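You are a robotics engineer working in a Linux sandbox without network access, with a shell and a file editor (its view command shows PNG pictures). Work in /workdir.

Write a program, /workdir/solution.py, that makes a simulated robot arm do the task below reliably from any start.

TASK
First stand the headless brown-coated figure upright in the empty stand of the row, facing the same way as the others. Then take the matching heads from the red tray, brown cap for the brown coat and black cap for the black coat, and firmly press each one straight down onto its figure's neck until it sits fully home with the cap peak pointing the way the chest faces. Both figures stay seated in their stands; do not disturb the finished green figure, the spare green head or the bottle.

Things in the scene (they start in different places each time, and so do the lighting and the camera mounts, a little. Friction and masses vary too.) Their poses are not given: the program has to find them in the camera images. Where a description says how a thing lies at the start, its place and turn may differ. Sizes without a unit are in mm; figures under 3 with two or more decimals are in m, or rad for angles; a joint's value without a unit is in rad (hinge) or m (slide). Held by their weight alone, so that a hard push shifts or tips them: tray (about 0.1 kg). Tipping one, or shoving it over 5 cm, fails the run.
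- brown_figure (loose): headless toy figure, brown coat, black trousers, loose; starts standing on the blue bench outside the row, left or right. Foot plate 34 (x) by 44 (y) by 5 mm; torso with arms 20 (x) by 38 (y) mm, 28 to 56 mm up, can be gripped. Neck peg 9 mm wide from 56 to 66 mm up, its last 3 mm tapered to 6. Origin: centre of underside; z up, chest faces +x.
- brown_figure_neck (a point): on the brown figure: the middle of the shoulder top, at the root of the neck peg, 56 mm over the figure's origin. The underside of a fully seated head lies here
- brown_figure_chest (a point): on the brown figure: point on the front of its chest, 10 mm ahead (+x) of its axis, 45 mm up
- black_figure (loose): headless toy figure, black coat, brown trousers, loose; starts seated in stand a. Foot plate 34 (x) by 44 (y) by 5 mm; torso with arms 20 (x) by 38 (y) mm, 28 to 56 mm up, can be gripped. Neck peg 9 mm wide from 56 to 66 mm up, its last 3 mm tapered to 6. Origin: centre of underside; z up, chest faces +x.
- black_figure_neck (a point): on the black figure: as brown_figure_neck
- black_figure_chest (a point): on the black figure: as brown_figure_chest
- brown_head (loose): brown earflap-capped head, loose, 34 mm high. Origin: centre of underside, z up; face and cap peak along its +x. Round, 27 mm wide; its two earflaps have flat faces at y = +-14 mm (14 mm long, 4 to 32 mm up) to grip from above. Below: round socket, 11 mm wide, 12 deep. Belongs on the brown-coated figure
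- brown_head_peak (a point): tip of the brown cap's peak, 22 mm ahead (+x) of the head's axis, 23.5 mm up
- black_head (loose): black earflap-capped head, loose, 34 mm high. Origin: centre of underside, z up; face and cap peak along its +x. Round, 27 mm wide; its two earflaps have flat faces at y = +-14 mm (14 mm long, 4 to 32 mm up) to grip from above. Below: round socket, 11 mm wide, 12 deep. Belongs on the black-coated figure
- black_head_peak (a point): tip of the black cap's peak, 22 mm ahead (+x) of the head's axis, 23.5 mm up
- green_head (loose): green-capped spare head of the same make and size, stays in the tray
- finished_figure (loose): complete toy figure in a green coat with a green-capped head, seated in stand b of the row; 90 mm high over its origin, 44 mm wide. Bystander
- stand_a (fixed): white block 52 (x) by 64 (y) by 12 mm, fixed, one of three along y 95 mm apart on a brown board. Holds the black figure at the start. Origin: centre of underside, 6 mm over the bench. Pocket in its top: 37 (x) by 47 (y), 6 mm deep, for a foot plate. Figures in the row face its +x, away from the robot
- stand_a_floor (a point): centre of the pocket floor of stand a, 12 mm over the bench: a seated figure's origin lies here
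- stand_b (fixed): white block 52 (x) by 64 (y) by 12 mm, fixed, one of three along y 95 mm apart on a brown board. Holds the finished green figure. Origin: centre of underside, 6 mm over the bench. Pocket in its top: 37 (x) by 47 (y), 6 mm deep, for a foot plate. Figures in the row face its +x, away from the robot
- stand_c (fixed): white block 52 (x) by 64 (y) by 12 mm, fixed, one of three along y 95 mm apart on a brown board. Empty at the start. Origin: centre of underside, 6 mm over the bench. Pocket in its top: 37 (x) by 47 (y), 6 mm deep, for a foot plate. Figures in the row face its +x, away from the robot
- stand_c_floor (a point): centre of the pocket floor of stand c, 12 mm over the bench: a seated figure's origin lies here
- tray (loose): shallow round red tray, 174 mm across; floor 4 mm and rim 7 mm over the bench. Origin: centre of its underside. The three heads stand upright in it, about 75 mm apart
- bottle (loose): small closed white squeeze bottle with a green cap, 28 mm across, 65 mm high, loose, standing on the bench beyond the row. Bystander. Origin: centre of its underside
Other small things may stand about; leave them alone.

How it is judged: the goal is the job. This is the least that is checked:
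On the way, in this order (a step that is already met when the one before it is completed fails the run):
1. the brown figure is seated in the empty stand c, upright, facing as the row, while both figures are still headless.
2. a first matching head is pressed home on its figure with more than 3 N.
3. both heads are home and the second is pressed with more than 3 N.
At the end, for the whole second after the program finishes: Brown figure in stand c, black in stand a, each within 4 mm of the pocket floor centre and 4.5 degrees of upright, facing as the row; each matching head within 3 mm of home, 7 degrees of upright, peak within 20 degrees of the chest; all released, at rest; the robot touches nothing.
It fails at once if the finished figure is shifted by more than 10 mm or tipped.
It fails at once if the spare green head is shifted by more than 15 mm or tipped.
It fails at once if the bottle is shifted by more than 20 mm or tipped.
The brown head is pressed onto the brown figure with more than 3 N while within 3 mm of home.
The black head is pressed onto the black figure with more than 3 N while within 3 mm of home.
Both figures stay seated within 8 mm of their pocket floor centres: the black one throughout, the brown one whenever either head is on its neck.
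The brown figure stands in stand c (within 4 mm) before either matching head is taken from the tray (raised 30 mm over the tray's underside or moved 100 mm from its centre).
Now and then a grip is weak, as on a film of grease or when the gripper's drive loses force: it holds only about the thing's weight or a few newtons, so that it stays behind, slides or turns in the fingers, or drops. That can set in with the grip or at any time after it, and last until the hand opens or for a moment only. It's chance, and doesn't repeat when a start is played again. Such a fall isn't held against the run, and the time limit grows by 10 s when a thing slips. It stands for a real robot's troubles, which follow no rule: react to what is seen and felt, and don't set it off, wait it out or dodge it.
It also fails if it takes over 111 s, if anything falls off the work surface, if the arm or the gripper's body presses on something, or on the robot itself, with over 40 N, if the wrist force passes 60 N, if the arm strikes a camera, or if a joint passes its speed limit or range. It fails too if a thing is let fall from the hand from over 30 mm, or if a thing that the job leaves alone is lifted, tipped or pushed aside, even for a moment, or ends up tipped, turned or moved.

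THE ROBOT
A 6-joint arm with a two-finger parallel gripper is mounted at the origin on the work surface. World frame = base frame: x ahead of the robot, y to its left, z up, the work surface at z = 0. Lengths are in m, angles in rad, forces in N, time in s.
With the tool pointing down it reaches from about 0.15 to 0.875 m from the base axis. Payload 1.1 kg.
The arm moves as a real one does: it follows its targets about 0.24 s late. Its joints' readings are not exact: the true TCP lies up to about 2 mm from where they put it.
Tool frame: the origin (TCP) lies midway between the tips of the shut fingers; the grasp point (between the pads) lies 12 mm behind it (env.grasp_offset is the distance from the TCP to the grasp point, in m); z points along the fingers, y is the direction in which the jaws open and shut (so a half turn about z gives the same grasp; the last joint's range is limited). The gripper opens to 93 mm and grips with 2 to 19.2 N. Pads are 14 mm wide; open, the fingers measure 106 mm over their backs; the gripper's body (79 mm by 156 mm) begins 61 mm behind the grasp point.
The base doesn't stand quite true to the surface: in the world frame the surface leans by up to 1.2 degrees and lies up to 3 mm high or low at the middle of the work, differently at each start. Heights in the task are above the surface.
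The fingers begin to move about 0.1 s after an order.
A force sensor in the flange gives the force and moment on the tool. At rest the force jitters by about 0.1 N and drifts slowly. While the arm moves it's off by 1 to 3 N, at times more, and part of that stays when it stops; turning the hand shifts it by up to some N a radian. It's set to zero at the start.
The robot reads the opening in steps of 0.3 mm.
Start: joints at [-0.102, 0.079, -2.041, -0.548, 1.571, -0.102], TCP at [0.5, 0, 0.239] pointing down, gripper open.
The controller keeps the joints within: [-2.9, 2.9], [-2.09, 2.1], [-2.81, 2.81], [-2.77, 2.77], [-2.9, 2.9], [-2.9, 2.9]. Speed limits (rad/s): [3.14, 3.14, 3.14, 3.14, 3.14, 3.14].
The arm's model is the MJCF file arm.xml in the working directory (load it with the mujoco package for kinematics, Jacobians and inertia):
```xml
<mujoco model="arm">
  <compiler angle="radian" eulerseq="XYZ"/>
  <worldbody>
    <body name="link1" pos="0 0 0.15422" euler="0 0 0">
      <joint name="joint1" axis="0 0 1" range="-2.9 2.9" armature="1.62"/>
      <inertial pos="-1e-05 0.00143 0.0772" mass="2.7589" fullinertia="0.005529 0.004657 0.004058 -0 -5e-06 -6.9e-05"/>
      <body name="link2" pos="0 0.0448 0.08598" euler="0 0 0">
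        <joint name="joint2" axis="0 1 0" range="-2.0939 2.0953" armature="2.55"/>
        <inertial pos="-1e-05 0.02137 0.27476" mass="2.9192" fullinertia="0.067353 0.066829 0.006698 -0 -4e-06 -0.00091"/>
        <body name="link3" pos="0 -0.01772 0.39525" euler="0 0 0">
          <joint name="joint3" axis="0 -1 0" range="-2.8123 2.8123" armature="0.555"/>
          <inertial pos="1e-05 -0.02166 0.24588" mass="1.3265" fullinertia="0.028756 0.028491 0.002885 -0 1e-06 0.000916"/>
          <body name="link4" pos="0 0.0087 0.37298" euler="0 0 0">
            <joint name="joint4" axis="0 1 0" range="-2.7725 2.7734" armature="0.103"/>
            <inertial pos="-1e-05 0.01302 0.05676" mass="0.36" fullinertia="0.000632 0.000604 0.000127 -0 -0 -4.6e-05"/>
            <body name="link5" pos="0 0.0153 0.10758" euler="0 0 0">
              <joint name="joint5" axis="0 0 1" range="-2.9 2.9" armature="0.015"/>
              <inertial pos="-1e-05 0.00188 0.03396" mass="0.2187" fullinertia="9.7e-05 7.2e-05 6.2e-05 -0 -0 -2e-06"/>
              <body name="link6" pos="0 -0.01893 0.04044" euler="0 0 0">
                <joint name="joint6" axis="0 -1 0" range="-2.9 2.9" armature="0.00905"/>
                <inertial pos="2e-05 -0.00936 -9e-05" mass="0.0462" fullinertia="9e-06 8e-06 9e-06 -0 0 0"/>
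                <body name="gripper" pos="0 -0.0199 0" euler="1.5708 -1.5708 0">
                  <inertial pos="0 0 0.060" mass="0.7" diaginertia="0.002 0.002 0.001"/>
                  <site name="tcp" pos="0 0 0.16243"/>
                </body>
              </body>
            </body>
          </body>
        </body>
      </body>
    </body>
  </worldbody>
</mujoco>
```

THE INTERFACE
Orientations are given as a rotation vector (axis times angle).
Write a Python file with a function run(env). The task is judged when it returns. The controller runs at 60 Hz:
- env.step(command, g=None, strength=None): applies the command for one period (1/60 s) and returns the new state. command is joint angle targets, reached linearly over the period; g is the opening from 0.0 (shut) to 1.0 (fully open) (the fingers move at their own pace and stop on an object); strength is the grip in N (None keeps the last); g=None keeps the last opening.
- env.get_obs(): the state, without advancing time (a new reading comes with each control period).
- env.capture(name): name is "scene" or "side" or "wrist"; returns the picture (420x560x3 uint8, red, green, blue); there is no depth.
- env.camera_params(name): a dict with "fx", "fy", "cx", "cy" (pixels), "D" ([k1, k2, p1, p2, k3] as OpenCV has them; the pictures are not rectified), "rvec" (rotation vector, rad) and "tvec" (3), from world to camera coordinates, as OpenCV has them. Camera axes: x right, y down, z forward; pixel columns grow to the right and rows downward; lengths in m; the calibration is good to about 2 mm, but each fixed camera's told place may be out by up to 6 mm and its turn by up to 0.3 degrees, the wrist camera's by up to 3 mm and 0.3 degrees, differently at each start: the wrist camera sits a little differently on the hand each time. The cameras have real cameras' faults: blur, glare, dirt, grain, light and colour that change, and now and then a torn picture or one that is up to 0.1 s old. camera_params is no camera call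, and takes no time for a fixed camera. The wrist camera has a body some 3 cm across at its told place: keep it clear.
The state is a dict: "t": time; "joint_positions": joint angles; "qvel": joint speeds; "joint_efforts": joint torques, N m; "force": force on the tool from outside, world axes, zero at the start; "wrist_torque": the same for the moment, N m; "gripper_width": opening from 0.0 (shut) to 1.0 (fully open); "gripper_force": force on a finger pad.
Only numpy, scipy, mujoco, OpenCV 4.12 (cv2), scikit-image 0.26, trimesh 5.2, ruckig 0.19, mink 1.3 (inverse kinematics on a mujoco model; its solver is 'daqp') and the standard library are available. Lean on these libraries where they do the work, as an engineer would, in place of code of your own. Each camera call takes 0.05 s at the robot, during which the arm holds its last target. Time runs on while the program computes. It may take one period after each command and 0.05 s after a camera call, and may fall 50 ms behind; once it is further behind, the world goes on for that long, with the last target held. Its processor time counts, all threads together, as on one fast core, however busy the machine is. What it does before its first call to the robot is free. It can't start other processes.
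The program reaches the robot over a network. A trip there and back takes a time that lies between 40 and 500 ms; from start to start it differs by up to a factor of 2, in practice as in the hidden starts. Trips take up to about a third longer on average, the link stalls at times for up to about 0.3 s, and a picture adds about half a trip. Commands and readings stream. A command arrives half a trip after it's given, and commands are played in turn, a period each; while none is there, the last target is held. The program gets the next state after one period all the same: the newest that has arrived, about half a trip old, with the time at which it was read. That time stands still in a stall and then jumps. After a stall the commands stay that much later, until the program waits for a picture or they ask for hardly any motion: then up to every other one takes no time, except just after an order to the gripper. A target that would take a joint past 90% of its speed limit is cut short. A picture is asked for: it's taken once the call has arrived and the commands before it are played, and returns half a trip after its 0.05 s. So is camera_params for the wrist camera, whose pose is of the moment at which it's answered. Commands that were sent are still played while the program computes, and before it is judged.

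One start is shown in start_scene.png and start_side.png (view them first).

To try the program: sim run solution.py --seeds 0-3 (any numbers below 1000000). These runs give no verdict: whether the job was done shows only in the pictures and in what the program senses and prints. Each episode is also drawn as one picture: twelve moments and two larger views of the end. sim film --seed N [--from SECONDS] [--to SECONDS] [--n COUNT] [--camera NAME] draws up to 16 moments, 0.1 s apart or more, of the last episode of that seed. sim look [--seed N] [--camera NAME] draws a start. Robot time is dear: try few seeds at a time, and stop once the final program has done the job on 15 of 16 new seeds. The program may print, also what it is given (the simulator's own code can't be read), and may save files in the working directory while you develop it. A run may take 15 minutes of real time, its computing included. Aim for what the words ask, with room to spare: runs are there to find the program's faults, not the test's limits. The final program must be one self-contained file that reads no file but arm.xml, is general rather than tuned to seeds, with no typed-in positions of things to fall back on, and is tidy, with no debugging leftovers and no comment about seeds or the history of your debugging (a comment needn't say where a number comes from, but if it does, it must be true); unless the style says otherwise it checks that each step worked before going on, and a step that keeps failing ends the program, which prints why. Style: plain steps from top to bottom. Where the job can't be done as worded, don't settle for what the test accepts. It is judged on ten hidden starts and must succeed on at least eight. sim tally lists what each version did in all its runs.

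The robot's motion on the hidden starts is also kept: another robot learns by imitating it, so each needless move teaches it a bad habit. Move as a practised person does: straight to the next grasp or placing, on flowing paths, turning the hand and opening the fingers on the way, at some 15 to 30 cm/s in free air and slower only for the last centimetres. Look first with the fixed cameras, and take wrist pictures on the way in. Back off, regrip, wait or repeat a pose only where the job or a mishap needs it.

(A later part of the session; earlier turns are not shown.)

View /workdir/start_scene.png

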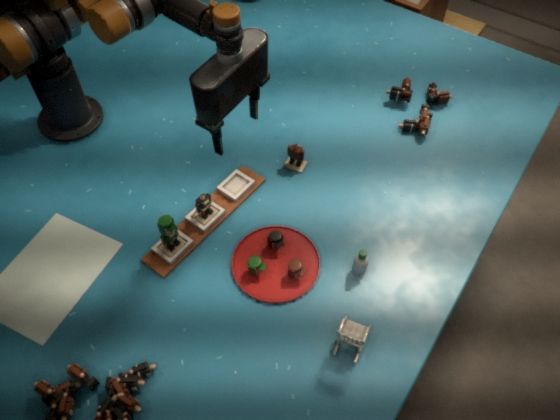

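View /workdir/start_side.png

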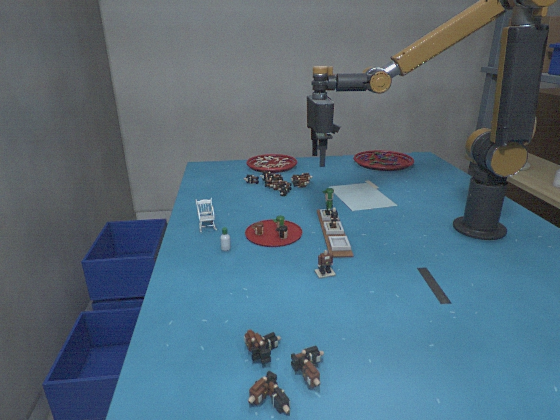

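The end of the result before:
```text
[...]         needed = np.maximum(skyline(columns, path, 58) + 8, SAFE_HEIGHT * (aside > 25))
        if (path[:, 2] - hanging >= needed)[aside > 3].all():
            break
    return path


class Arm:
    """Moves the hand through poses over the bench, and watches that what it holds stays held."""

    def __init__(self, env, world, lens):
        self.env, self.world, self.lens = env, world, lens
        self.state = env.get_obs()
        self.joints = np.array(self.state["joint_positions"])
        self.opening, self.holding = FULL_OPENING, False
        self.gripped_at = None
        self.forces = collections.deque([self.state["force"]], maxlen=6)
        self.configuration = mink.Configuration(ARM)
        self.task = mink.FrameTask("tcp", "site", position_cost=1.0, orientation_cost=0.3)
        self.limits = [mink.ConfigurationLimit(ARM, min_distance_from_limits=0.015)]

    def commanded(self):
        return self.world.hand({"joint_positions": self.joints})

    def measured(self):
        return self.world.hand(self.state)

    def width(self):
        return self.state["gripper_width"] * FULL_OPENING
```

```bash
cd /workdir && sed -n 345,432p solution.py
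```

```bash
cd /workdir && sed -n 760,1360p solution.py
```

```bash
cd /workdir && cat probe2.py rv.py ends.py; ls data
```

```text
        if name in FINGERS:
            return pose((0, FINGERS[name] * pic.state["gripper_width"] * FULL_OPENING / 2, 0))
        return self.where(name, x)

    def seen(self, pic, name):
        """A thing's pose in the picture's camera."""
        return self.camera_from(pic, name in self.in_hand) @ self.placed(pic, name)

    def show(self, name, T):
        """Set a thing's solids before the camera at T, for the tests of what hides what."""
        i = self.model.body(name).mocapid[0]
        self.data.mocap_pos[i] = T[:3, 3]
        mujoco.mju_mat2Quat(self.data.mocap_quat[i], T[:3, :3].ravel())
        mujoco.mj_kinematics(self.model, self.data)

    def stage(self, pic):
        """Show every known thing where it is thought to be."""
        for name in SHAPES:
            shown = name in self.base and (pic.state is not None or name not in self.in_hand)
            self.show(name, self.seen(pic, name) if shown else pose((0, 0, -1e4)))

    def unhidden(self, points):
        """Which of these points, given in the camera's frame, no staged solid hides."""
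        ranges = np.linalg.norm(points, axis=1)
        hit, geom = np.empty(len(points)), np.empty(len(points), np.int32)
        mujoco.mj_multiRay(self.model, self.data, np.zeros(3), (points / ranges[:, None]).ravel(),
                           None, True, -1, geom, hit, None, len(points), 1e4)
        return (hit < 0) | (hit > ranges)

    def edges(self, pic, name, T):
        """The visible edge samples of a thing at camera pose T: points, pixels, normals, lengths."""
        self.show(name, T)
        points, pieces = SHAPES[name].edges_from(inverse(T)[:3, 3])
        seen = apply(T, points)
        pixels = pic.project(seen)
        along = pic.project(seen + pieces @ T[:3, :3].T) - pixels
        lengths = np.linalg.norm(along, axis=1)
        keep = pic.contains(pixels) & (lengths > 0.1) & self.unhidden(seen)
        return points[keep], pixels[keep], along[keep, ::-1] * (-1, 1) / lengths[keep, None], lengths[keep]

    def search(self, pic, name, guesses, reach):
        """Try each guessed pose, slid by up to `reach` pixels, and return the Fit with most evidence."""
        self.stage(pic)
        camera = self.camera_from(pic, name in self.in_hand)
        best = Fit(-np.inf, 0.0, guesses[0])
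        for guess in guesses:
            points, pixels, normals, lengths = self.edges(pic, name, camera @ guess)
            if len(points) < 12:
                continue
            score, shift = pic.match(pixels, normals, lengths, reach)
            evidence = score * np.sqrt(lengths.sum())
            if evidence > best.evidence:
                probe = pic.project(apply(camera, apply(guess, points.mean(0)) + np.eye(3, k=-1)))
                slide = np.linalg.solve((probe[1:] - probe[0]).T, shift)
                best = Fit(evidence, score, nudged(guess, (*slide, 0)))
        return best

    def score(self, pic, name):
        self.stage(pic)
        return pic.match(*self.edges(pic, name, self.seen(pic, name))[1:], 0)[0]

    def refine(self, pic, names, reaches=(4, 3, 2, 2)):
        """Kalman update from the edges of the named things in a wrist picture."""
        self.stage(pic)
        varied = self.x + 1e-5 * np.eye(len(self.x))
        cameras = {held: [self.camera_from(pic, held, x) for x in varied[:BENCH.stop]] for held in (False, True)}
        samples = []
        for name in names:
            held = name in self.in_hand
            camera, T = self.camera_from(pic, held), self.placed(pic, name)
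            points, pixels, normals, lengths = self.edges(pic, name, camera @ T)
            if len(points) < 12:
                continue
            # How far each edge sample moves along its normal per unit of each state variable.
            poses = [c @ T for c in cameras[held]] + [camera @ self.placed(pic, name, x) for x in varied[SLOT[name]]]
            moved = pic.project(np.array([apply(p, points) for p in poses])) - pixels
            J = np.zeros((len(points), len(self.x)))
            J[:, np.r_[:BENCH.stop, SLOT[name]]] = np.einsum("kij,ij->ik", moved, normals) / 1e-5
            samples.append((name, points, normals, lengths, J))
        if not samples:
            return
        J = np.vstack([sample[4] for sample in samples])
        prior, information = self.x.copy(), np.linalg.inv(self.P)
        for reach in reaches:
            offsets, weights = [], []
            for name, points, normals, lengths, _ in samples:
                offset, clear = pic.edge_offsets(pic.project(apply(self.seen(pic, name), points)), normals, reach)
                offsets.append(offset)
```

```text

    def push(self):
        """The upward force on the hand."""
        return np.mean(self.forces, axis=0)[2]

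    def solve(self, vector, joints):
        """The joint readings, close to `joints`, that bring the hand to a pose."""
        x = self.world.x
        target = self.world.bench(x) @ to_pose(vector)
        target[:3, 3] /= 1000
        self.task.set_target(mink.SE3.from_matrix(target))
        self.configuration.update(joints + x[JOINTS])
        for _ in range(2):
            change = mink.solve_ik(self.configuration, [self.task], 1.0, "daqp", 1e-9, limits=self.limits)
            self.configuration.integrate_inplace(change, 1.0)
        return self.configuration.q - x[JOINTS]

    def step(self, vector=None):
        """One control period, toward a new hand pose or else holding the last."""
        if vector is not None:
            self.joints = self.solve(vector, self.joints)
        self.state = self.env.step(self.joints, self.opening / FULL_OPENING, GRIP_FORCE)
        self.forces.append(self.state["force"])
        if self.holding and self.width() < 4:
            self.holding, here = False, self.measured()
            stayed_behind = np.hypot(*(here - self.gripped_at)[:2, 3]) < 30
            raise Slipped(self.gripped_at if stayed_behind else here, stayed_behind)

    def wait(self, seconds):
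        for _ in range(round(seconds / PERIOD)):
            self.step()

    def follow(self, path):
        """Play a path; if the load is lost on the way, brake along it."""
        for i, vector in enumerate(path):
            try:
                self.step(vector)
            except Slipped:
                for k in i + np.cumsum(np.linspace(1, 0, 18)):
                    self.step([np.interp(k, np.arange(len(path)), column) for column in path.T])
                raise

    def travel(self, goal, hanging=0.0):
        """Go to `goal` over whatever stands between, with a load that reaches `hanging` below the fingertips."""
        here = self.commanded()
        if apart(goal, here) > 5 or angle_between(goal, here) > 0.1:
            self.follow(arc(to_vector(here), to_vector(goal), obstacles(self.world), hanging))

    def glide(self, goal):
        """A move mainly up or down; any sideways correction is done in its first part."""
        start, end = to_vector(self.commanded()), to_vector(goal)
        seconds = 0.25 + max(np.linalg.norm((end - start)[:3]) / 90, 1.5 * np.abs(end - start)[3:].max())
        u = np.linspace(0, 1, round(seconds / PERIOD) + 1)[1:]
        path = start + np.outer(smooth(u / 0.6), end - start)
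        path[:, 2] = start[2] + (end[2] - start[2]) * smooth(u)
        self.follow(path)

    def press(self, home, force):
        """Lower the load to `home` until it pushes with `force`.

        Returns the height over `home` at which it first met resistance, and whether the force was held.
        """
        zero = self.push()
        start, end = to_vector(self.commanded()), to_vector(home)
        drop = start[2] - end[2]
        if drop > 2:
            for u in np.linspace(0, 1, round((0.7 + drop / 55) / PERIOD))[1:]:
                vector = start + (end - start) * smooth(u / 0.4)
                vector[2] = start[2] - drop * smooth(1 - (1 - u) ** 1.5)   # slow for the last centimetre
                self.step(vector)
                if self.push() - zero > 4:
                    break
        # From here the target leads the hand by little more than gives the force, however late the readings are.
        vector, met, held = to_vector(self.commanded()), None, 0.0
        for t in np.arange(0, 5, PERIOD):
            height, push = self.measured()[2, 3] - end[2], self.push() - zero
            if met is None and push > min(force, 3):
                met = height
            held = held + PERIOD if push > force else 0.0
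            if held > 0.15 or height < -5:
                break
            lead = 0.8 + force / 12 + 0.2 * t
            vector[2] -= np.clip(vector[2] - (end[2] + height - lead), 0, 6 * PERIOD)
            self.step(vector)
        return (height if met is None else met), held > 0.15

    def close(self):
        """Close the fingers until they stop; raises Slipped if they meet nothing."""
        before, widths = self.width(), collections.deque(maxlen=5)
        self.opening, self.holding, self.gripped_at = 0.0, True, self.commanded()
        for _ in range(round(2 / PERIOD)):
            self.step()
            widths.append(self.width())
            if widths[-1] < before - 2 and np.ptp(widths) < 0.4 and self.state["gripper_force"] > 0:
                break

    def release(self, opening):
        """Let go, easing off the push at the same time."""
        self.holding, self.opening = False, opening
        self.glide(self.measured())

    def picture(self, settle=0.45):
        self.wait(settle)
        rgb = self.env.capture("wrist")
        self.state = self.env.get_obs()
        self.world.drift()
        return Picture(rgb, self.lens, self.state)


# ------------------------------------------------------------------ the parts, and seeing them

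@dataclasses.dataclass
class Part:
    grasp_height: float   # of the fingertips on the part
    grasp_turns: tuple    # of the hand against the part
    width: float          # between the pads
    top: float
    entry: float          # how far short of home it stops if it misses its seat
    press_force: float
    waist: float          # the height at which to grip it when it has toppled
    rests: list           # the ways it can lie
    tones: tuple          # points on its light surfaces and on its dark ones


def points_on(edges):
    return sample_edges(edges, 4.0)[0]


# The figure is gripped by chest and back, a head by its earflaps.
FIGURE_PART = Part(
    grasp_height=38.0, grasp_turns=(np.pi / 2, -np.pi / 2), width=20.0, top=FIGURE_TOP,
    entry=STAND_TOP - POCKET_FLOOR, press_force=2.0, waist=42.0, rests=FIGURE.resting_poses(28),
    tones=(points_on(box_edges(-15, 15, -20, 20, -0.1, 5.1) + rectangle(11.7, 11.7, -4, 4, 47)),
           points_on(rectangle(-9.2, 9.2, -9, 9, 36) + rectangle(-9.2, 9.2, -9, 9, 47))))
HEAD_PART = Part(
    grasp_height=15.0, grasp_turns=(0.0, np.pi), width=28.0, top=HEAD_TOP,
    entry=FIGURE_TOP - SHOULDER, press_force=7.0, waist=20.0, rests=HEAD.resting_poses(18),
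    tones=(points_on(circle(12.4, 5) + circle(12.4, 10) + circle(12.4, 15) + circle(9, 1.9)),
           points_on(circle(12.4, 27) + circle(12.4, 31) + circle(8, 33.4) + box_edges(-4, 4, -14, 14, 8, 28))))
PARTS = {"brown figure": FIGURE_PART, "brown head": HEAD_PART, "black head": HEAD_PART}
SEATS = {"brown figure": ("stand c", POCKET_FLOOR), "brown head": ("brown figure", SHOULDER),
         "black head": ("black figure", SHOULDER)}
TRACKED = ["board", *STANDS, "black figure", "brown figure", *HEADS]
JAW_ROOM = 22.0
TRIES = 4


def seat_of(world, name):
    """The pose that a part has when it is home."""
    support, height = SEATS[name]
    return world.where(support) @ upright(z=height)


def on_seat(world, name, T):
    seat = seat_of(world, name)
    return apart(T, seat) < 2.5 and angle_between(T, seat) < 0.2


def locate(world, pic, name):
    """Search for a standing thing, turned any way; start its estimate afresh if that was off."""
    expected = world.where(name)
    fit = world.search(pic, name, turned(expected, np.pi / 15), 15)
    if fit.score > GOOD_FIT:
        world.well_seen.add(name)
    if apart(fit.pose, expected) < 2.5 and angle_between(fit.pose, expected) < 0.15:
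        return fit.score > FAINT_FIT
    if fit.score > FAIR_FIT:
        world.put(name, fit.pose, STANDING)
    return fit.score > FAIR_FIT


def update(world, pic, sure):
    """Refine the things that are sure to be where expected, and any others that look it."""
    names = list(sure)
    for name in TRACKED:
        if name in sure or name in world.in_hand:
            continue
        if name in HEADS and name not in world.well_seen:
            if not (shows(world, pic, world.where(name)) and locate(world, pic, name)):
                continue
        if world.search(pic, name, [world.where(name)], 2).score > GOOD_FIT:
            names.append(name)
    world.refine(pic, names)


def weigh_caps(world, pic):
    """Glare can make the brown cap look grey: add another sight of the caps, and swap the two if need be."""
    brown, black = HEADS[:2]
    poses = {name: world.where(name) for name in (brown, black)}
    if not all(on_tray(world, T[:3, 3], 0) and tilt_of(T) < 0.1 for T in poses.values()):
        return
    for name, T in poses.items():
        if shows(world, pic, T):
            world.hues[name].append(cap_hue(world, pic, T))
    if np.mean(world.hues[brown]) > np.mean(world.hues[black]):
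        world.hues[brown], world.hues[black] = world.hues[black], world.hues[brown]
        world.put(brown, poses[black], STANDING)
        world.put(black, poses[brown], STANDING)


def weigh_facing(world, pic, weight):
    """Front and back of the brown figure are nearly alike: add up what tells them apart, and turn it if need be."""
    name, half_turn = "brown figure", upright(yaw=np.pi)
    T, seen = world.where(name), world.seen(pic, name)
    front, back = (world.search(pic, name, turned(guess, 0.06, 0.06), 2) for guess in (T, T @ half_turn))
    vote = 10 * (front.evidence - back.evidence) / max(front.evidence, back.evidence, 1)
    world.stage(pic)
    toes = np.array(list(itertools.product((8, 9, 10), (-11, -9, -7, -5, 5, 7, 9, 11), [11.6])))
    shirt = np.array(list(itertools.product((10.2, 11), (-4, -2, 0, 2, 4), [51.9])))
    for points, lighter in ((toes, -1), (shirt, 1)):
        ahead, behind = apply(seen, points), apply(seen, points * (-1, 1, 1))
        shown = world.unhidden(ahead) & world.unhidden(behind)
        if shown.sum() > 6:
            here, there = (pic.colours(pic.project(p[shown])).sum(1) + 20 for p in (ahead, behind))
            vote += lighter * np.log(here / there).mean()
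    world.facing += weight * vote * T[:3, 0]
    if world.facing @ T[:3, 0] < 0:
        world.base[name] = world.base[name] @ half_turn


def sight_load(world, pic, name):
    """Find the part in the fingers, where it may have slid or turned. Returns whether it was found."""
    expected = world.where(name)
    fit = world.search(pic, name, [expected], 6)
    if fit.score > FAIR_FIT + 0.05 and apart(fit.pose, expected) < 1:
        return True
    pads, fits = pose((0, 0, -6)), []
    for pitch in (0, -0.12, 0.12, -0.25, 0.25, -0.4, 0.4):
        swing = pads @ pose(turn=(0, pitch, 0)) @ inverse(pads)
        fit = world.search(pic, name, [swing @ raised(expected, slide) for slide in np.arange(-9, 26, 1.5)], 0)
        fits.append(fit._replace(evidence=fit.evidence * (1 - 0.4 * abs(pitch))))
    fit = max(fits, key=lambda fit: fit.evidence)
    if fit.score > FAIR_FIT:
        world.put(name, fit.pose, SLID_IN_GRIP, in_hand=True)
    return fit.score > FAIR_FIT


def survey(env):
    """Find everything from the starting pose. Returns the world and the wrist camera's lens."""
    for _ in range(TRIES):
        scene = Picture(env.capture("scene"), env.camera_params("scene"))
        rgb, lens = env.capture("wrist"), env.camera_params("wrist")
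        wrist = Picture(rgb, lens, env.get_obs())
        hand = tcp_pose(wrist.state["joint_positions"])
        world = World(inverse(wrist.told @ hand), hand[:3, 3])
        world.refine(wrist, FINGERS, (24, 16, 8, 4, 2, 2))   # the fingers show how the camera really sits
        for find in (find_tray, find_row, find_heads, find_bottle, find_brown_figure):
            find(world, [wrist, scene])
        loose = [name for name in ("brown figure", *HEADS) if shows(world, wrist, world.where(name))]
        world.refine(wrist, ["board", *STANDS, "black figure", *loose])
        world.well_seen = {name for name in loose if world.score(wrist, name) > GOOD_FIT + 0.05}
        if "brown figure" in loose:
            weigh_facing(world, wrist, 0.5)
        if min(world.score(wrist, name) for name in (*FINGERS, "board", *STANDS)) > GOOD_FIT:
            return world, lens
    raise GaveUp("the row and the fingers could not be made out in the first pictures")


# ------------------------------------------------------------------ picking and placing

def choose_grasp(arm, name):
    """The hand's pose on the part that needs least turning, and whether it can take the part home."""
    part, T = PARTS[name], arm.world.where(name)
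    options = []
    for turn in part.grasp_turns:
        grasp = upright(z=part.grasp_height, yaw=turn) @ FLIP
        now, pick, place = (wrist_angle(p) for p in (arm.commanded(), T @ grasp, seat_of(arm.world, name) @ grasp))
        out_of_range = [abs(angle) > WRIST_LIMIT + 0.03 for angle in (pick, place)]
        options.append((out_of_range, abs(pick - now) + abs(place - pick) + 0.5 * abs(place), grasp))
    out_of_range, _, grasp = min(options, key=lambda option: option[:2])
    return grasp, not any(out_of_range)


def approach(arm, name):
    """Go above a standing part with the fingers open, and find it exactly."""
    world, part = arm.world, PARTS[name]
    arm.opening = part.width + JAW_ROOM
    for _ in range(TRIES):
        hover = world.where(name) @ choose_grasp(arm, name)[0]
        hover[2, 3] = max(SAFE_HEIGHT + 2, world.where(name)[2, 3] + part.top + 20)
        arm.travel(hover)
        pic = arm.picture()
        if locate(world, pic, name):
            update(world, pic, [name])
            if part is FIGURE_PART:
                weigh_facing(world, pic, 1.0)
            weigh_caps(world, pic)
            goal = world.where(name) @ choose_grasp(arm, name)[0]
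            if np.hypot(*(goal - hover)[:2, 3]) < 15 and angle_between(goal, hover) < 0.5:
                return
    raise Slipped(arm.commanded(), close=True)


def grip(arm, name):
    """Move onto a standing part and close the fingers on it."""
    world, grasp = arm.world, choose_grasp(arm, name)[0]
    arm.glide(world.where(name) @ grasp)
    arm.wait(0.2)
    arm.close()
    if abs(arm.width() - PARTS[name].width) > 4:
        arm.holding = False
        raise Slipped(arm.commanded(), close=True)
    # The pads centre the part and square it to the jaws; only its place along them is as it was.
    along, _, depth = (inverse(arm.measured()) @ world.where(name))[:3, 3]
    held = inverse(grasp)
    held[:3, 3] = along, 0, depth
    world.put(name, held, GRIPPED, in_hand=True)


def let_go(arm, name):
    arm.world.put(name, arm.measured() @ arm.world.where(name), STANDING)
    arm.release(min(arm.width() + JAW_ROOM, FULL_OPENING))


def pick(arm, name):
    approach(arm, name)
    if not choose_grasp(arm, name)[1]:
        # No grasp suits both ends within the last joint's range: turn the part where it stands first.
        grip(arm, name)
        start = arm.commanded()
        goal = nudged(start, turn=(0, 0, np.copysign(0.8, yaw_of(start))))
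        arm.glide(raised(start, 4))
        arm.glide(raised(goal, 4))
        arm.press(goal, 2.0)
        let_go(arm, name)
        approach(arm, name)
    grip(arm, name)


def place(arm, name):
    """Carry the held part above its seat, sight both, and press it in. Returns whether the push was firm."""
    world, part, support = arm.world, PARTS[name], SEATS[name][0]

    def home():
        return seat_of(world, name) @ inverse(world.where(name))

    caught = np.inf
    for attempt in range(TRIES + 2):
        hover = raised(home(), 50)
        arm.travel(hover, hanging=world.where(name)[2, 3] + 10)   # with room for the part to slide
        pic = arm.picture()
        sighted = [name] if sight_load(world, pic, name) else []
        if world.search(pic, support, [world.where(support)], 4).score > FAIR_FIT:
            sighted.append(support)
        if len(sighted) < 2 and attempt == 0:   # one more picture; after that, earlier ones and touch must do
            continue
        update(world, pic, sighted)
        if angle_between(home(), hover) > 0.2:
            continue
        met, firm = arm.press(home(), part.press_force)
        # Stopping twice at one height, each time freshly sighted, means that it hangs lower than it looks.
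        if met < part.entry - 2 or abs(met - caught) < 1:
            return firm
        print(f"the {name} stopped {met:.1f} mm short of home; sighting it again")
        caught = met
        world.put(name, world.where(name), SLID_IN_GRIP, in_hand=True)
    raise GaveUp(f"the {name} would not go onto the {support}")


def sits_home(arm, name):
    """Check with a picture, the open fingers still around it, that the part sits on its seat."""
    world = arm.world
    for settle in (0.15, 0.0):
        pic = arm.picture(settle)
        fit = world.search(pic, name, turned(seat_of(world, name), 0.15, 0.6), 12)
        if fit.score > FAINT_FIT and on_seat(world, name, fit.pose):
            world.put(name, seat_of(world, name), IN_POCKET)
            update(world, pic, [name])
            return True
    return False


# ------------------------------------------------------------------ after a mishap

CARRY_TILTED = 150.0   # at this height the hand may lean any way


def colour_merit(world, pic, name, T):
    """About 1, more if the part's light and dark surfaces would lie right at T, less if bench would show through."""
    seen = world.camera_from(pic, False) @ T
    world.show(name, seen)
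    light, dark = (apply(seen, points) for points in PARTS[name].tones)
    light, dark = (np.log(pic.colours(pic.project(points)) + 8)[world.unhidden(points)] for points in (light, dark))
    contrast = np.clip(light.mean() - dark.mean(), -0.4, 0.4) if min(len(light), len(dark)) > 3 else 0
    around = np.log(pic.rgb[::8, ::8].reshape(-1, 3) + 8)
    around = around[np.argsort(around[:, 0] - around[:, 2])[:len(around) // 2]]   # the bluer half: bench
    red, _, blue = (np.vstack([light, dark]) - np.median(around, axis=0)).T
    unlike_bench = (red - blue > 0.15) | (blue < -0.6)
    return (1 + 0.4 * contrast) * unlike_bench.sum() / max(len(red), 1)


def best_rest(world, pic, name, spots):
    """The best fit of a part, lying any way, at the first of the spots that has a clear one."""
    fits = []
    for spot in spots:
        reach = int((5 + 0.3 * PARTS[name].top) * pic.focal[0] / apply(world.camera_from(pic, False), spot)[2])
        floor = upright(*spot[:2], ground(world, spot))
        for rest, side in itertools.product(PARTS[name].rests, (0, np.pi)):
            guesses = [T @ upright(yaw=side) @ rest for T in turned(floor, np.pi / 12, np.pi / 2)]
            rough = world.search(pic, name, guesses, reach).pose
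            centre = pose(apply(rough, (0, 0, PARTS[name].top / 2)))
            fit = world.search(pic, name, [T @ inverse(centre) @ rough for T in turned(centre, 0.07, 0.14)], 2)
            merit = colour_merit(world, pic, name, fit.pose)
            fits.append(Fit(fit.evidence * merit, fit.score * merit, fit.pose))
        best = max(fits, key=lambda fit: fit.evidence)
        if best.score > GOOD_FIT:
            break
    return best


def find_again(arm, name, near, close):
    """Find a part somewhere below the hand pose `near`: from high up unless `close`, and last from just above it."""
    world, spot = arm.world, near[:3, 3] * (1, 1, 0)
    world.forget(name)
    world.facing[:] = 0
    arm.opening = PARTS[name].width + JAW_ROOM
    for _ in range(TRIES + 2):
        view = upright(*spot[:2], 0, yaw_of(near))
        height = max(SAFE_HEIGHT + 2, PARTS[name].top + 20, skyline(obstacles(world), spot, 58) + 35)
        arm.travel(view @ (upright(z=height) if close else upright(-50, 0, 210)) @ FLIP)
        pic = arm.picture()
        seated = world.search(pic, name, turned(seat_of(world, name), np.pi / 15), 3)
        fit = best_rest(world, pic, name, strange_spots(world, pic, spot, 2 if close else 4))
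        if fit.score < GOOD_FIT and not close:
            scene = Picture(arm.env.capture("scene"), arm.env.camera_params("scene"))
            fit = max(fit, best_rest(world, scene, name, strange_spots(world, scene, spot, 3)), key=lambda f: f.score)
        fit = max(fit, seated, key=lambda f: f.evidence)
        centre = apply(fit.pose, (0, 0, PARTS[name].top / 2))
        if close and fit.score > FAIR_FIT + 0.08 and np.hypot(*(centre - spot)[:2]) < 30:
            world.put(name, fit.pose, STANDING if tilt_of(fit.pose) < 0.1 else FALLEN)
            update(world, pic, [name])
            return
        if fit.score > FAIR_FIT + 0.05:
            spot, close = centre, True
        else:
            close = not close
    raise GaveUp(f"the {name} could not be found again")


def hand_is_clear(world, name, T, opening):
    """Whether fingers, palm and wrist camera keep off the surfaces and off all things but `name`."""
    fingers = itertools.product((-7, 7), (-opening / 2 - 7, opening / 2 + 7), (0, -20, -45))
    palm = itertools.product((-40, 0, 40), np.linspace(-78, 78, 7), (-73, -105, -140))
    camera = itertools.product((63, 95), (-15, 15), (-127, -157))
    for points, radius in ((apply(T, list(fingers)), 26), (apply(T, [*palm, *camera]), 32)):
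        if (points[:, 2] < skyline(obstacles(world, name), points, radius) + 1).any():
            return False
        if any(point[2] < ground(world, point) + 1 for point in points[points[:, 2] < 20]):
            return False
    return True


def arm_can_reach(arm, poses):
    """Whether the joints can take the hand through the poses, the wrist staying off all things at each."""
    joints, start = arm.joints, to_vector(arm.commanded())
    for T in poses:
        for vector in np.linspace(start, to_vector(T), 12)[1:]:
            joints = arm.solve(vector, joints)
        reached, start = arm.world.hand({"joint_positions": joints}), vector
        wrist = np.array([ARM_DATA.body(link).xpos * 1000 for link in ("link4", "link5", "link6")])
        if apart(reached, T) > 1 or angle_between(reached, T) > 0.02:
            return False
        if (wrist[:, 2] < skyline(obstacles(arm.world), wrist, 80) + 55).any():
            return False
    return True


def free_spots(world, name, count):
    """Places on the bare bench, near the part and well away from everything else."""
    steps = np.arange(-220, 221, 20)
    cells = np.stack(np.meshgrid(steps, steps, [0]), -1)[:, :, 0] + world.middle
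    room = np.linalg.norm(cells[..., None, :2] - obstacles(world, name)[:, :2], axis=-1).min(-1)
    merit = np.minimum(room, 150) - 0.2 * np.linalg.norm(cells - world.where(name)[:3, 3], axis=-1)
    merit[on_board(world, cells, 50) | on_tray(world, cells, 45)] = -np.inf
    merit[np.linalg.norm(cells - world.middle, axis=-1) > 220] = -np.inf
    return peaks(cells, merit, count, 70)


def plan_righting(arm, name):
    """Where to grip a toppled part and where to set it down: the two hand poses and the jaw opening.

    The hand leans one way to grip and the other way to set down. A part that is upside down is first
    laid flat; one that lies where the hand has no room to lean is first moved into the open.
    """
    world, part, T = arm.world, PARTS[name], arm.world.where(name)
    tilt = tilt_of(T)
    jaw = np.cross(T[:3, 0 if tilt > 2.9 else 2], (0, 0, 1))
    jaw /= np.linalg.norm(jaw)
    angle = tilt if tilt < 2.1 else tilt - np.pi / 2
    points = SHAPES[name].points
    waist = apply(T, (0, 0, part.waist))
    across = (apply(T, points[abs(points[:, 2] - part.waist) < 12]) - waist) @ jaw
    waist += jaw * (across.max() + across.min()) / 2
    opening = np.ptp(across) + 12
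    spots = free_spots(world, name, 3)
    rightings = [(share * angle, angle) for share in (0.5, 0.4, 0.6, 0.33)]
    for lean, turn in rightings + [(lean, 0) for lean in (0, 0.35, -0.35, -0.7)]:
        grips = [nudged(upright(*waist, np.arctan2(jaw[1], jaw[0]) + side) @ FLIP, turn=-lean * jaw) @ pose((0, 0, 5))
                 for side in (np.pi / 2, -np.pi / 2)]
        for take in sorted(grips, key=lambda grip: abs(wrist_angle(grip))):
            if not (hand_is_clear(world, name, take, opening) and arm_can_reach(arm, [take])):
                continue
            for spin, spot in itertools.product(sorted(np.arange(-5, 7) * np.pi / 6, key=abs), spots):
                rest = nudged(nudged(T, turn=turn * jaw), turn=(0, 0, spin))
                rest = nudged(rest, spot - (*apply(rest, (0, 0, part.waist))[:2], apply(rest, points)[:, 2].min()))
                leave = rest @ inverse(T) @ take
                if turn == 0 and rest[:2, 2] @ spot[:2] < 0:   # the hand leans best from beyond the part
                    continue
                if hand_is_clear(world, name, leave, opening) and arm_can_reach(arm, [take, leave]):
                    return take, leave, opening
    raise GaveUp(f"the {name} lies where the hand cannot get at it")


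def right(arm, name):
    """Turn a toppled part toward upright, and look how it stands."""
    def above(T):
        return raised(T, CARRY_TILTED - T[2, 3])

    world = arm.world
    take, leave, arm.opening = plan_righting(arm, name)
    arm.travel(above(take))
    arm.glide(take)
    arm.wait(0.3)
    arm.close()
    world.put(name, inverse(take) @ world.where(name), SLID_IN_GRIP, in_hand=True)
    arm.travel(above(leave), hanging=CARRY_TILTED - 50)
    arm.press(leave, 2.0)
    let_go(arm, name)
    arm.wait(0.2)
    arm.glide(raised(leave, PARTS[name].top + 15))
    find_again(arm, name, leave, close=True)


# ------------------------------------------------------------------ the job

def install(arm, name):
    """Bring one part home, taking it again if it slips or does not end up there."""
    world, part = arm.world, PARTS[name]
    for _ in range(2 * TRIES):
        T = world.where(name)
        try:
            if tilt_of(T) > 0.4:
                print(f"the {name} has toppled; righting it")
                right(arm, name)
                continue
            if on_seat(world, name, T):   # there, but not yet pressed firmly
                if arm.measured()[2, 3] > T[2, 3] + part.top:
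                    approach(arm, name)
                grip(arm, name)
                firm = arm.press(arm.commanded(), part.press_force)[1]
            else:
                pick(arm, name)
                firm = place(arm, name)
            let_go(arm, name)
            if not sits_home(arm, name):
                print(f"the {name} does not sit home; looking for it")
                find_again(arm, name, arm.commanded(), close=True)
            elif firm or part is FIGURE_PART:
                print(f"the {name} is home")
                return
            else:
                print(f"the fingers slid on the {name}; gripping and pressing it again")
        except Slipped as slip:
            print(f"the {name} is not in the fingers; looking for it")
            find_again(arm, name, slip.near, slip.close)
    raise GaveUp(f"the {name} kept failing to reach its place")


def head_order(arm):
    """First the head that needs less turning of the hand, unless only the other has been seen well."""
    def effort(name):
        grasp = arm.world.where(name) @ choose_grasp(arm, name)[0]
        turn = abs(wrist_angle(grasp) - wrist_angle(arm.commanded())) - abs(wrist_angle(grasp))
        return name not in arm.world.well_seen, turn

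    return sorted(("brown head", "black head"), key=effort)


def run(env):
    try:
        arm = Arm(env, *survey(env))
        install(arm, "brown figure")
        for head in head_order(arm):
            install(arm, head)
        arm.glide(raised(arm.commanded(), 50))
        arm.wait(0.3)
    except GaveUp as reason:
        print(f"gave up: {reason}")
```

```text
import pickle,time
def run(env):
    d={'obs':env.get_obs()}
    for c in ['scene','side','wrist']: d[c]=env.capture(c)
    for c in ['scene','side']: d[c+'_p']=env.camera_params(c)
    print(env.get_obs()['t'])
    pickle.dump(d,open('data/st_%d.pkl'%time.time_ns(),'wb'))
import sys,pickle,cv2,numpy as np,importlib
from solution import *
from mont import mont
np.set_printoptions(precision=2,suppress=True,linewidth=190)
WP=pickle.load(open('data/p1.pkl','rb'))['pics'][1]['P']
def overlay(w,pic,s=2):
    im=cv2.resize(np.clip(pic.rgb[:,:,::-1],0,255).astype(np.uint8),None,fx=s,fy=s,interpolation=cv2.INTER_CUBIC);w.stage(pic)
    for n in w.base:
        if pic.state is None and n in w.in_hand: continue
        if n in('palm','green figure'):continue
        _,u,_,_=w.edges(pic,n,w.seen(pic,n))
        for a in u: cv2.circle(im,tuple(((a+.5)*s-.5).round().astype(int)),0 if s<4 else 1,(0,255,255) if 'brown' in n or n=='stand c' else (255,0,255) if 'black' in n else (0,255,0),-1)
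    return im
def restore(p,k='post'):
    w=World(p['mount'],p['middle']);x,P,w.base,w.in_hand=[a.copy() for a in p[k]];n=len(x);w.x[:n]=x;w.P[:n,:n]=P;w.tray=p.get('tray');return w,Picture(p['im'],WP,p['o'])
if __name__=='__main__':
    d=pickle.load(open('runs/%s.pkl'%sys.argv[1],'rb'));ims=[];full=len(sys.argv)>2
    for p in d['pics']:
        if 'post' in p and not full:
            w,pic=restore(p);im=overlay(w,pic,3)[170*3:350*3,190*3:370*3]
        elif full: im=p['im'][:,:,::-1].copy()
        elif p['cam']=='wrist': im=cv2.resize(p['im'][170:350,190:370,::-1],None,fx=3,fy=3)
        else: continue
        im=im.copy();cv2.putText(im,'%.1f'%p['o']['t'],(5,20),0,.7,(0,0,255),2);ims.append(im)
    cv2.imwrite('z.png',mont(ims if full else ims[1:],3))
import sys,re,cv2,numpy as np
from mont import mont
ims=[]
for s,f in re.findall(r'seed (\d+) drawn, picture: (\S+)',open(sys.argv[1]).read()):
    im=cv2.imread(f)[675:];a=im[60:360,:600];b=cv2.resize(im[150:350,750:1050],(450,300),interpolation=cv2.INTER_CUBIC);im=np.hstack([a,b]);cv2.putText(im,s,(5,25),0,.8,(0,255,255),2);ims.append(im)
cv2.imwrite('z.png',mont(ims,2))
ba.pkl
p0_0.pkl
p0_1.pkl
p1.pkl
st_1799218874041903345.pkl
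st_1799218874415065891.pkl
st_1799218875123038704.pkl
st_1799218875207763935.pkl
st_1799218894406345258.pkl
st_1799218896351173817.pkl
st_1799218897448225510.pkl
st_1799218897602958504.pkl
st_1799218915002986208.pkl
st_1799218915887163040.pkl
st_1799218919275513906.pkl
st_1799218925710415456.pkl
st_1799218939731011620.pkl
st_1799218942357307403.pkl
st_1799218945919421207.pkl
st_1799218952332994274.pkl
st_1799218963519044927.pkl
st_1799218974001631632.pkl
st_1799218974008584655.pkl
st_1799218981920071644.pkl
st_1799218993978631906.pkl
st_1799219003218133399.pkl
st_1799219004651207897.pkl
st_1799219006433072569.pkl
st_1799223553491008639.pkl
```

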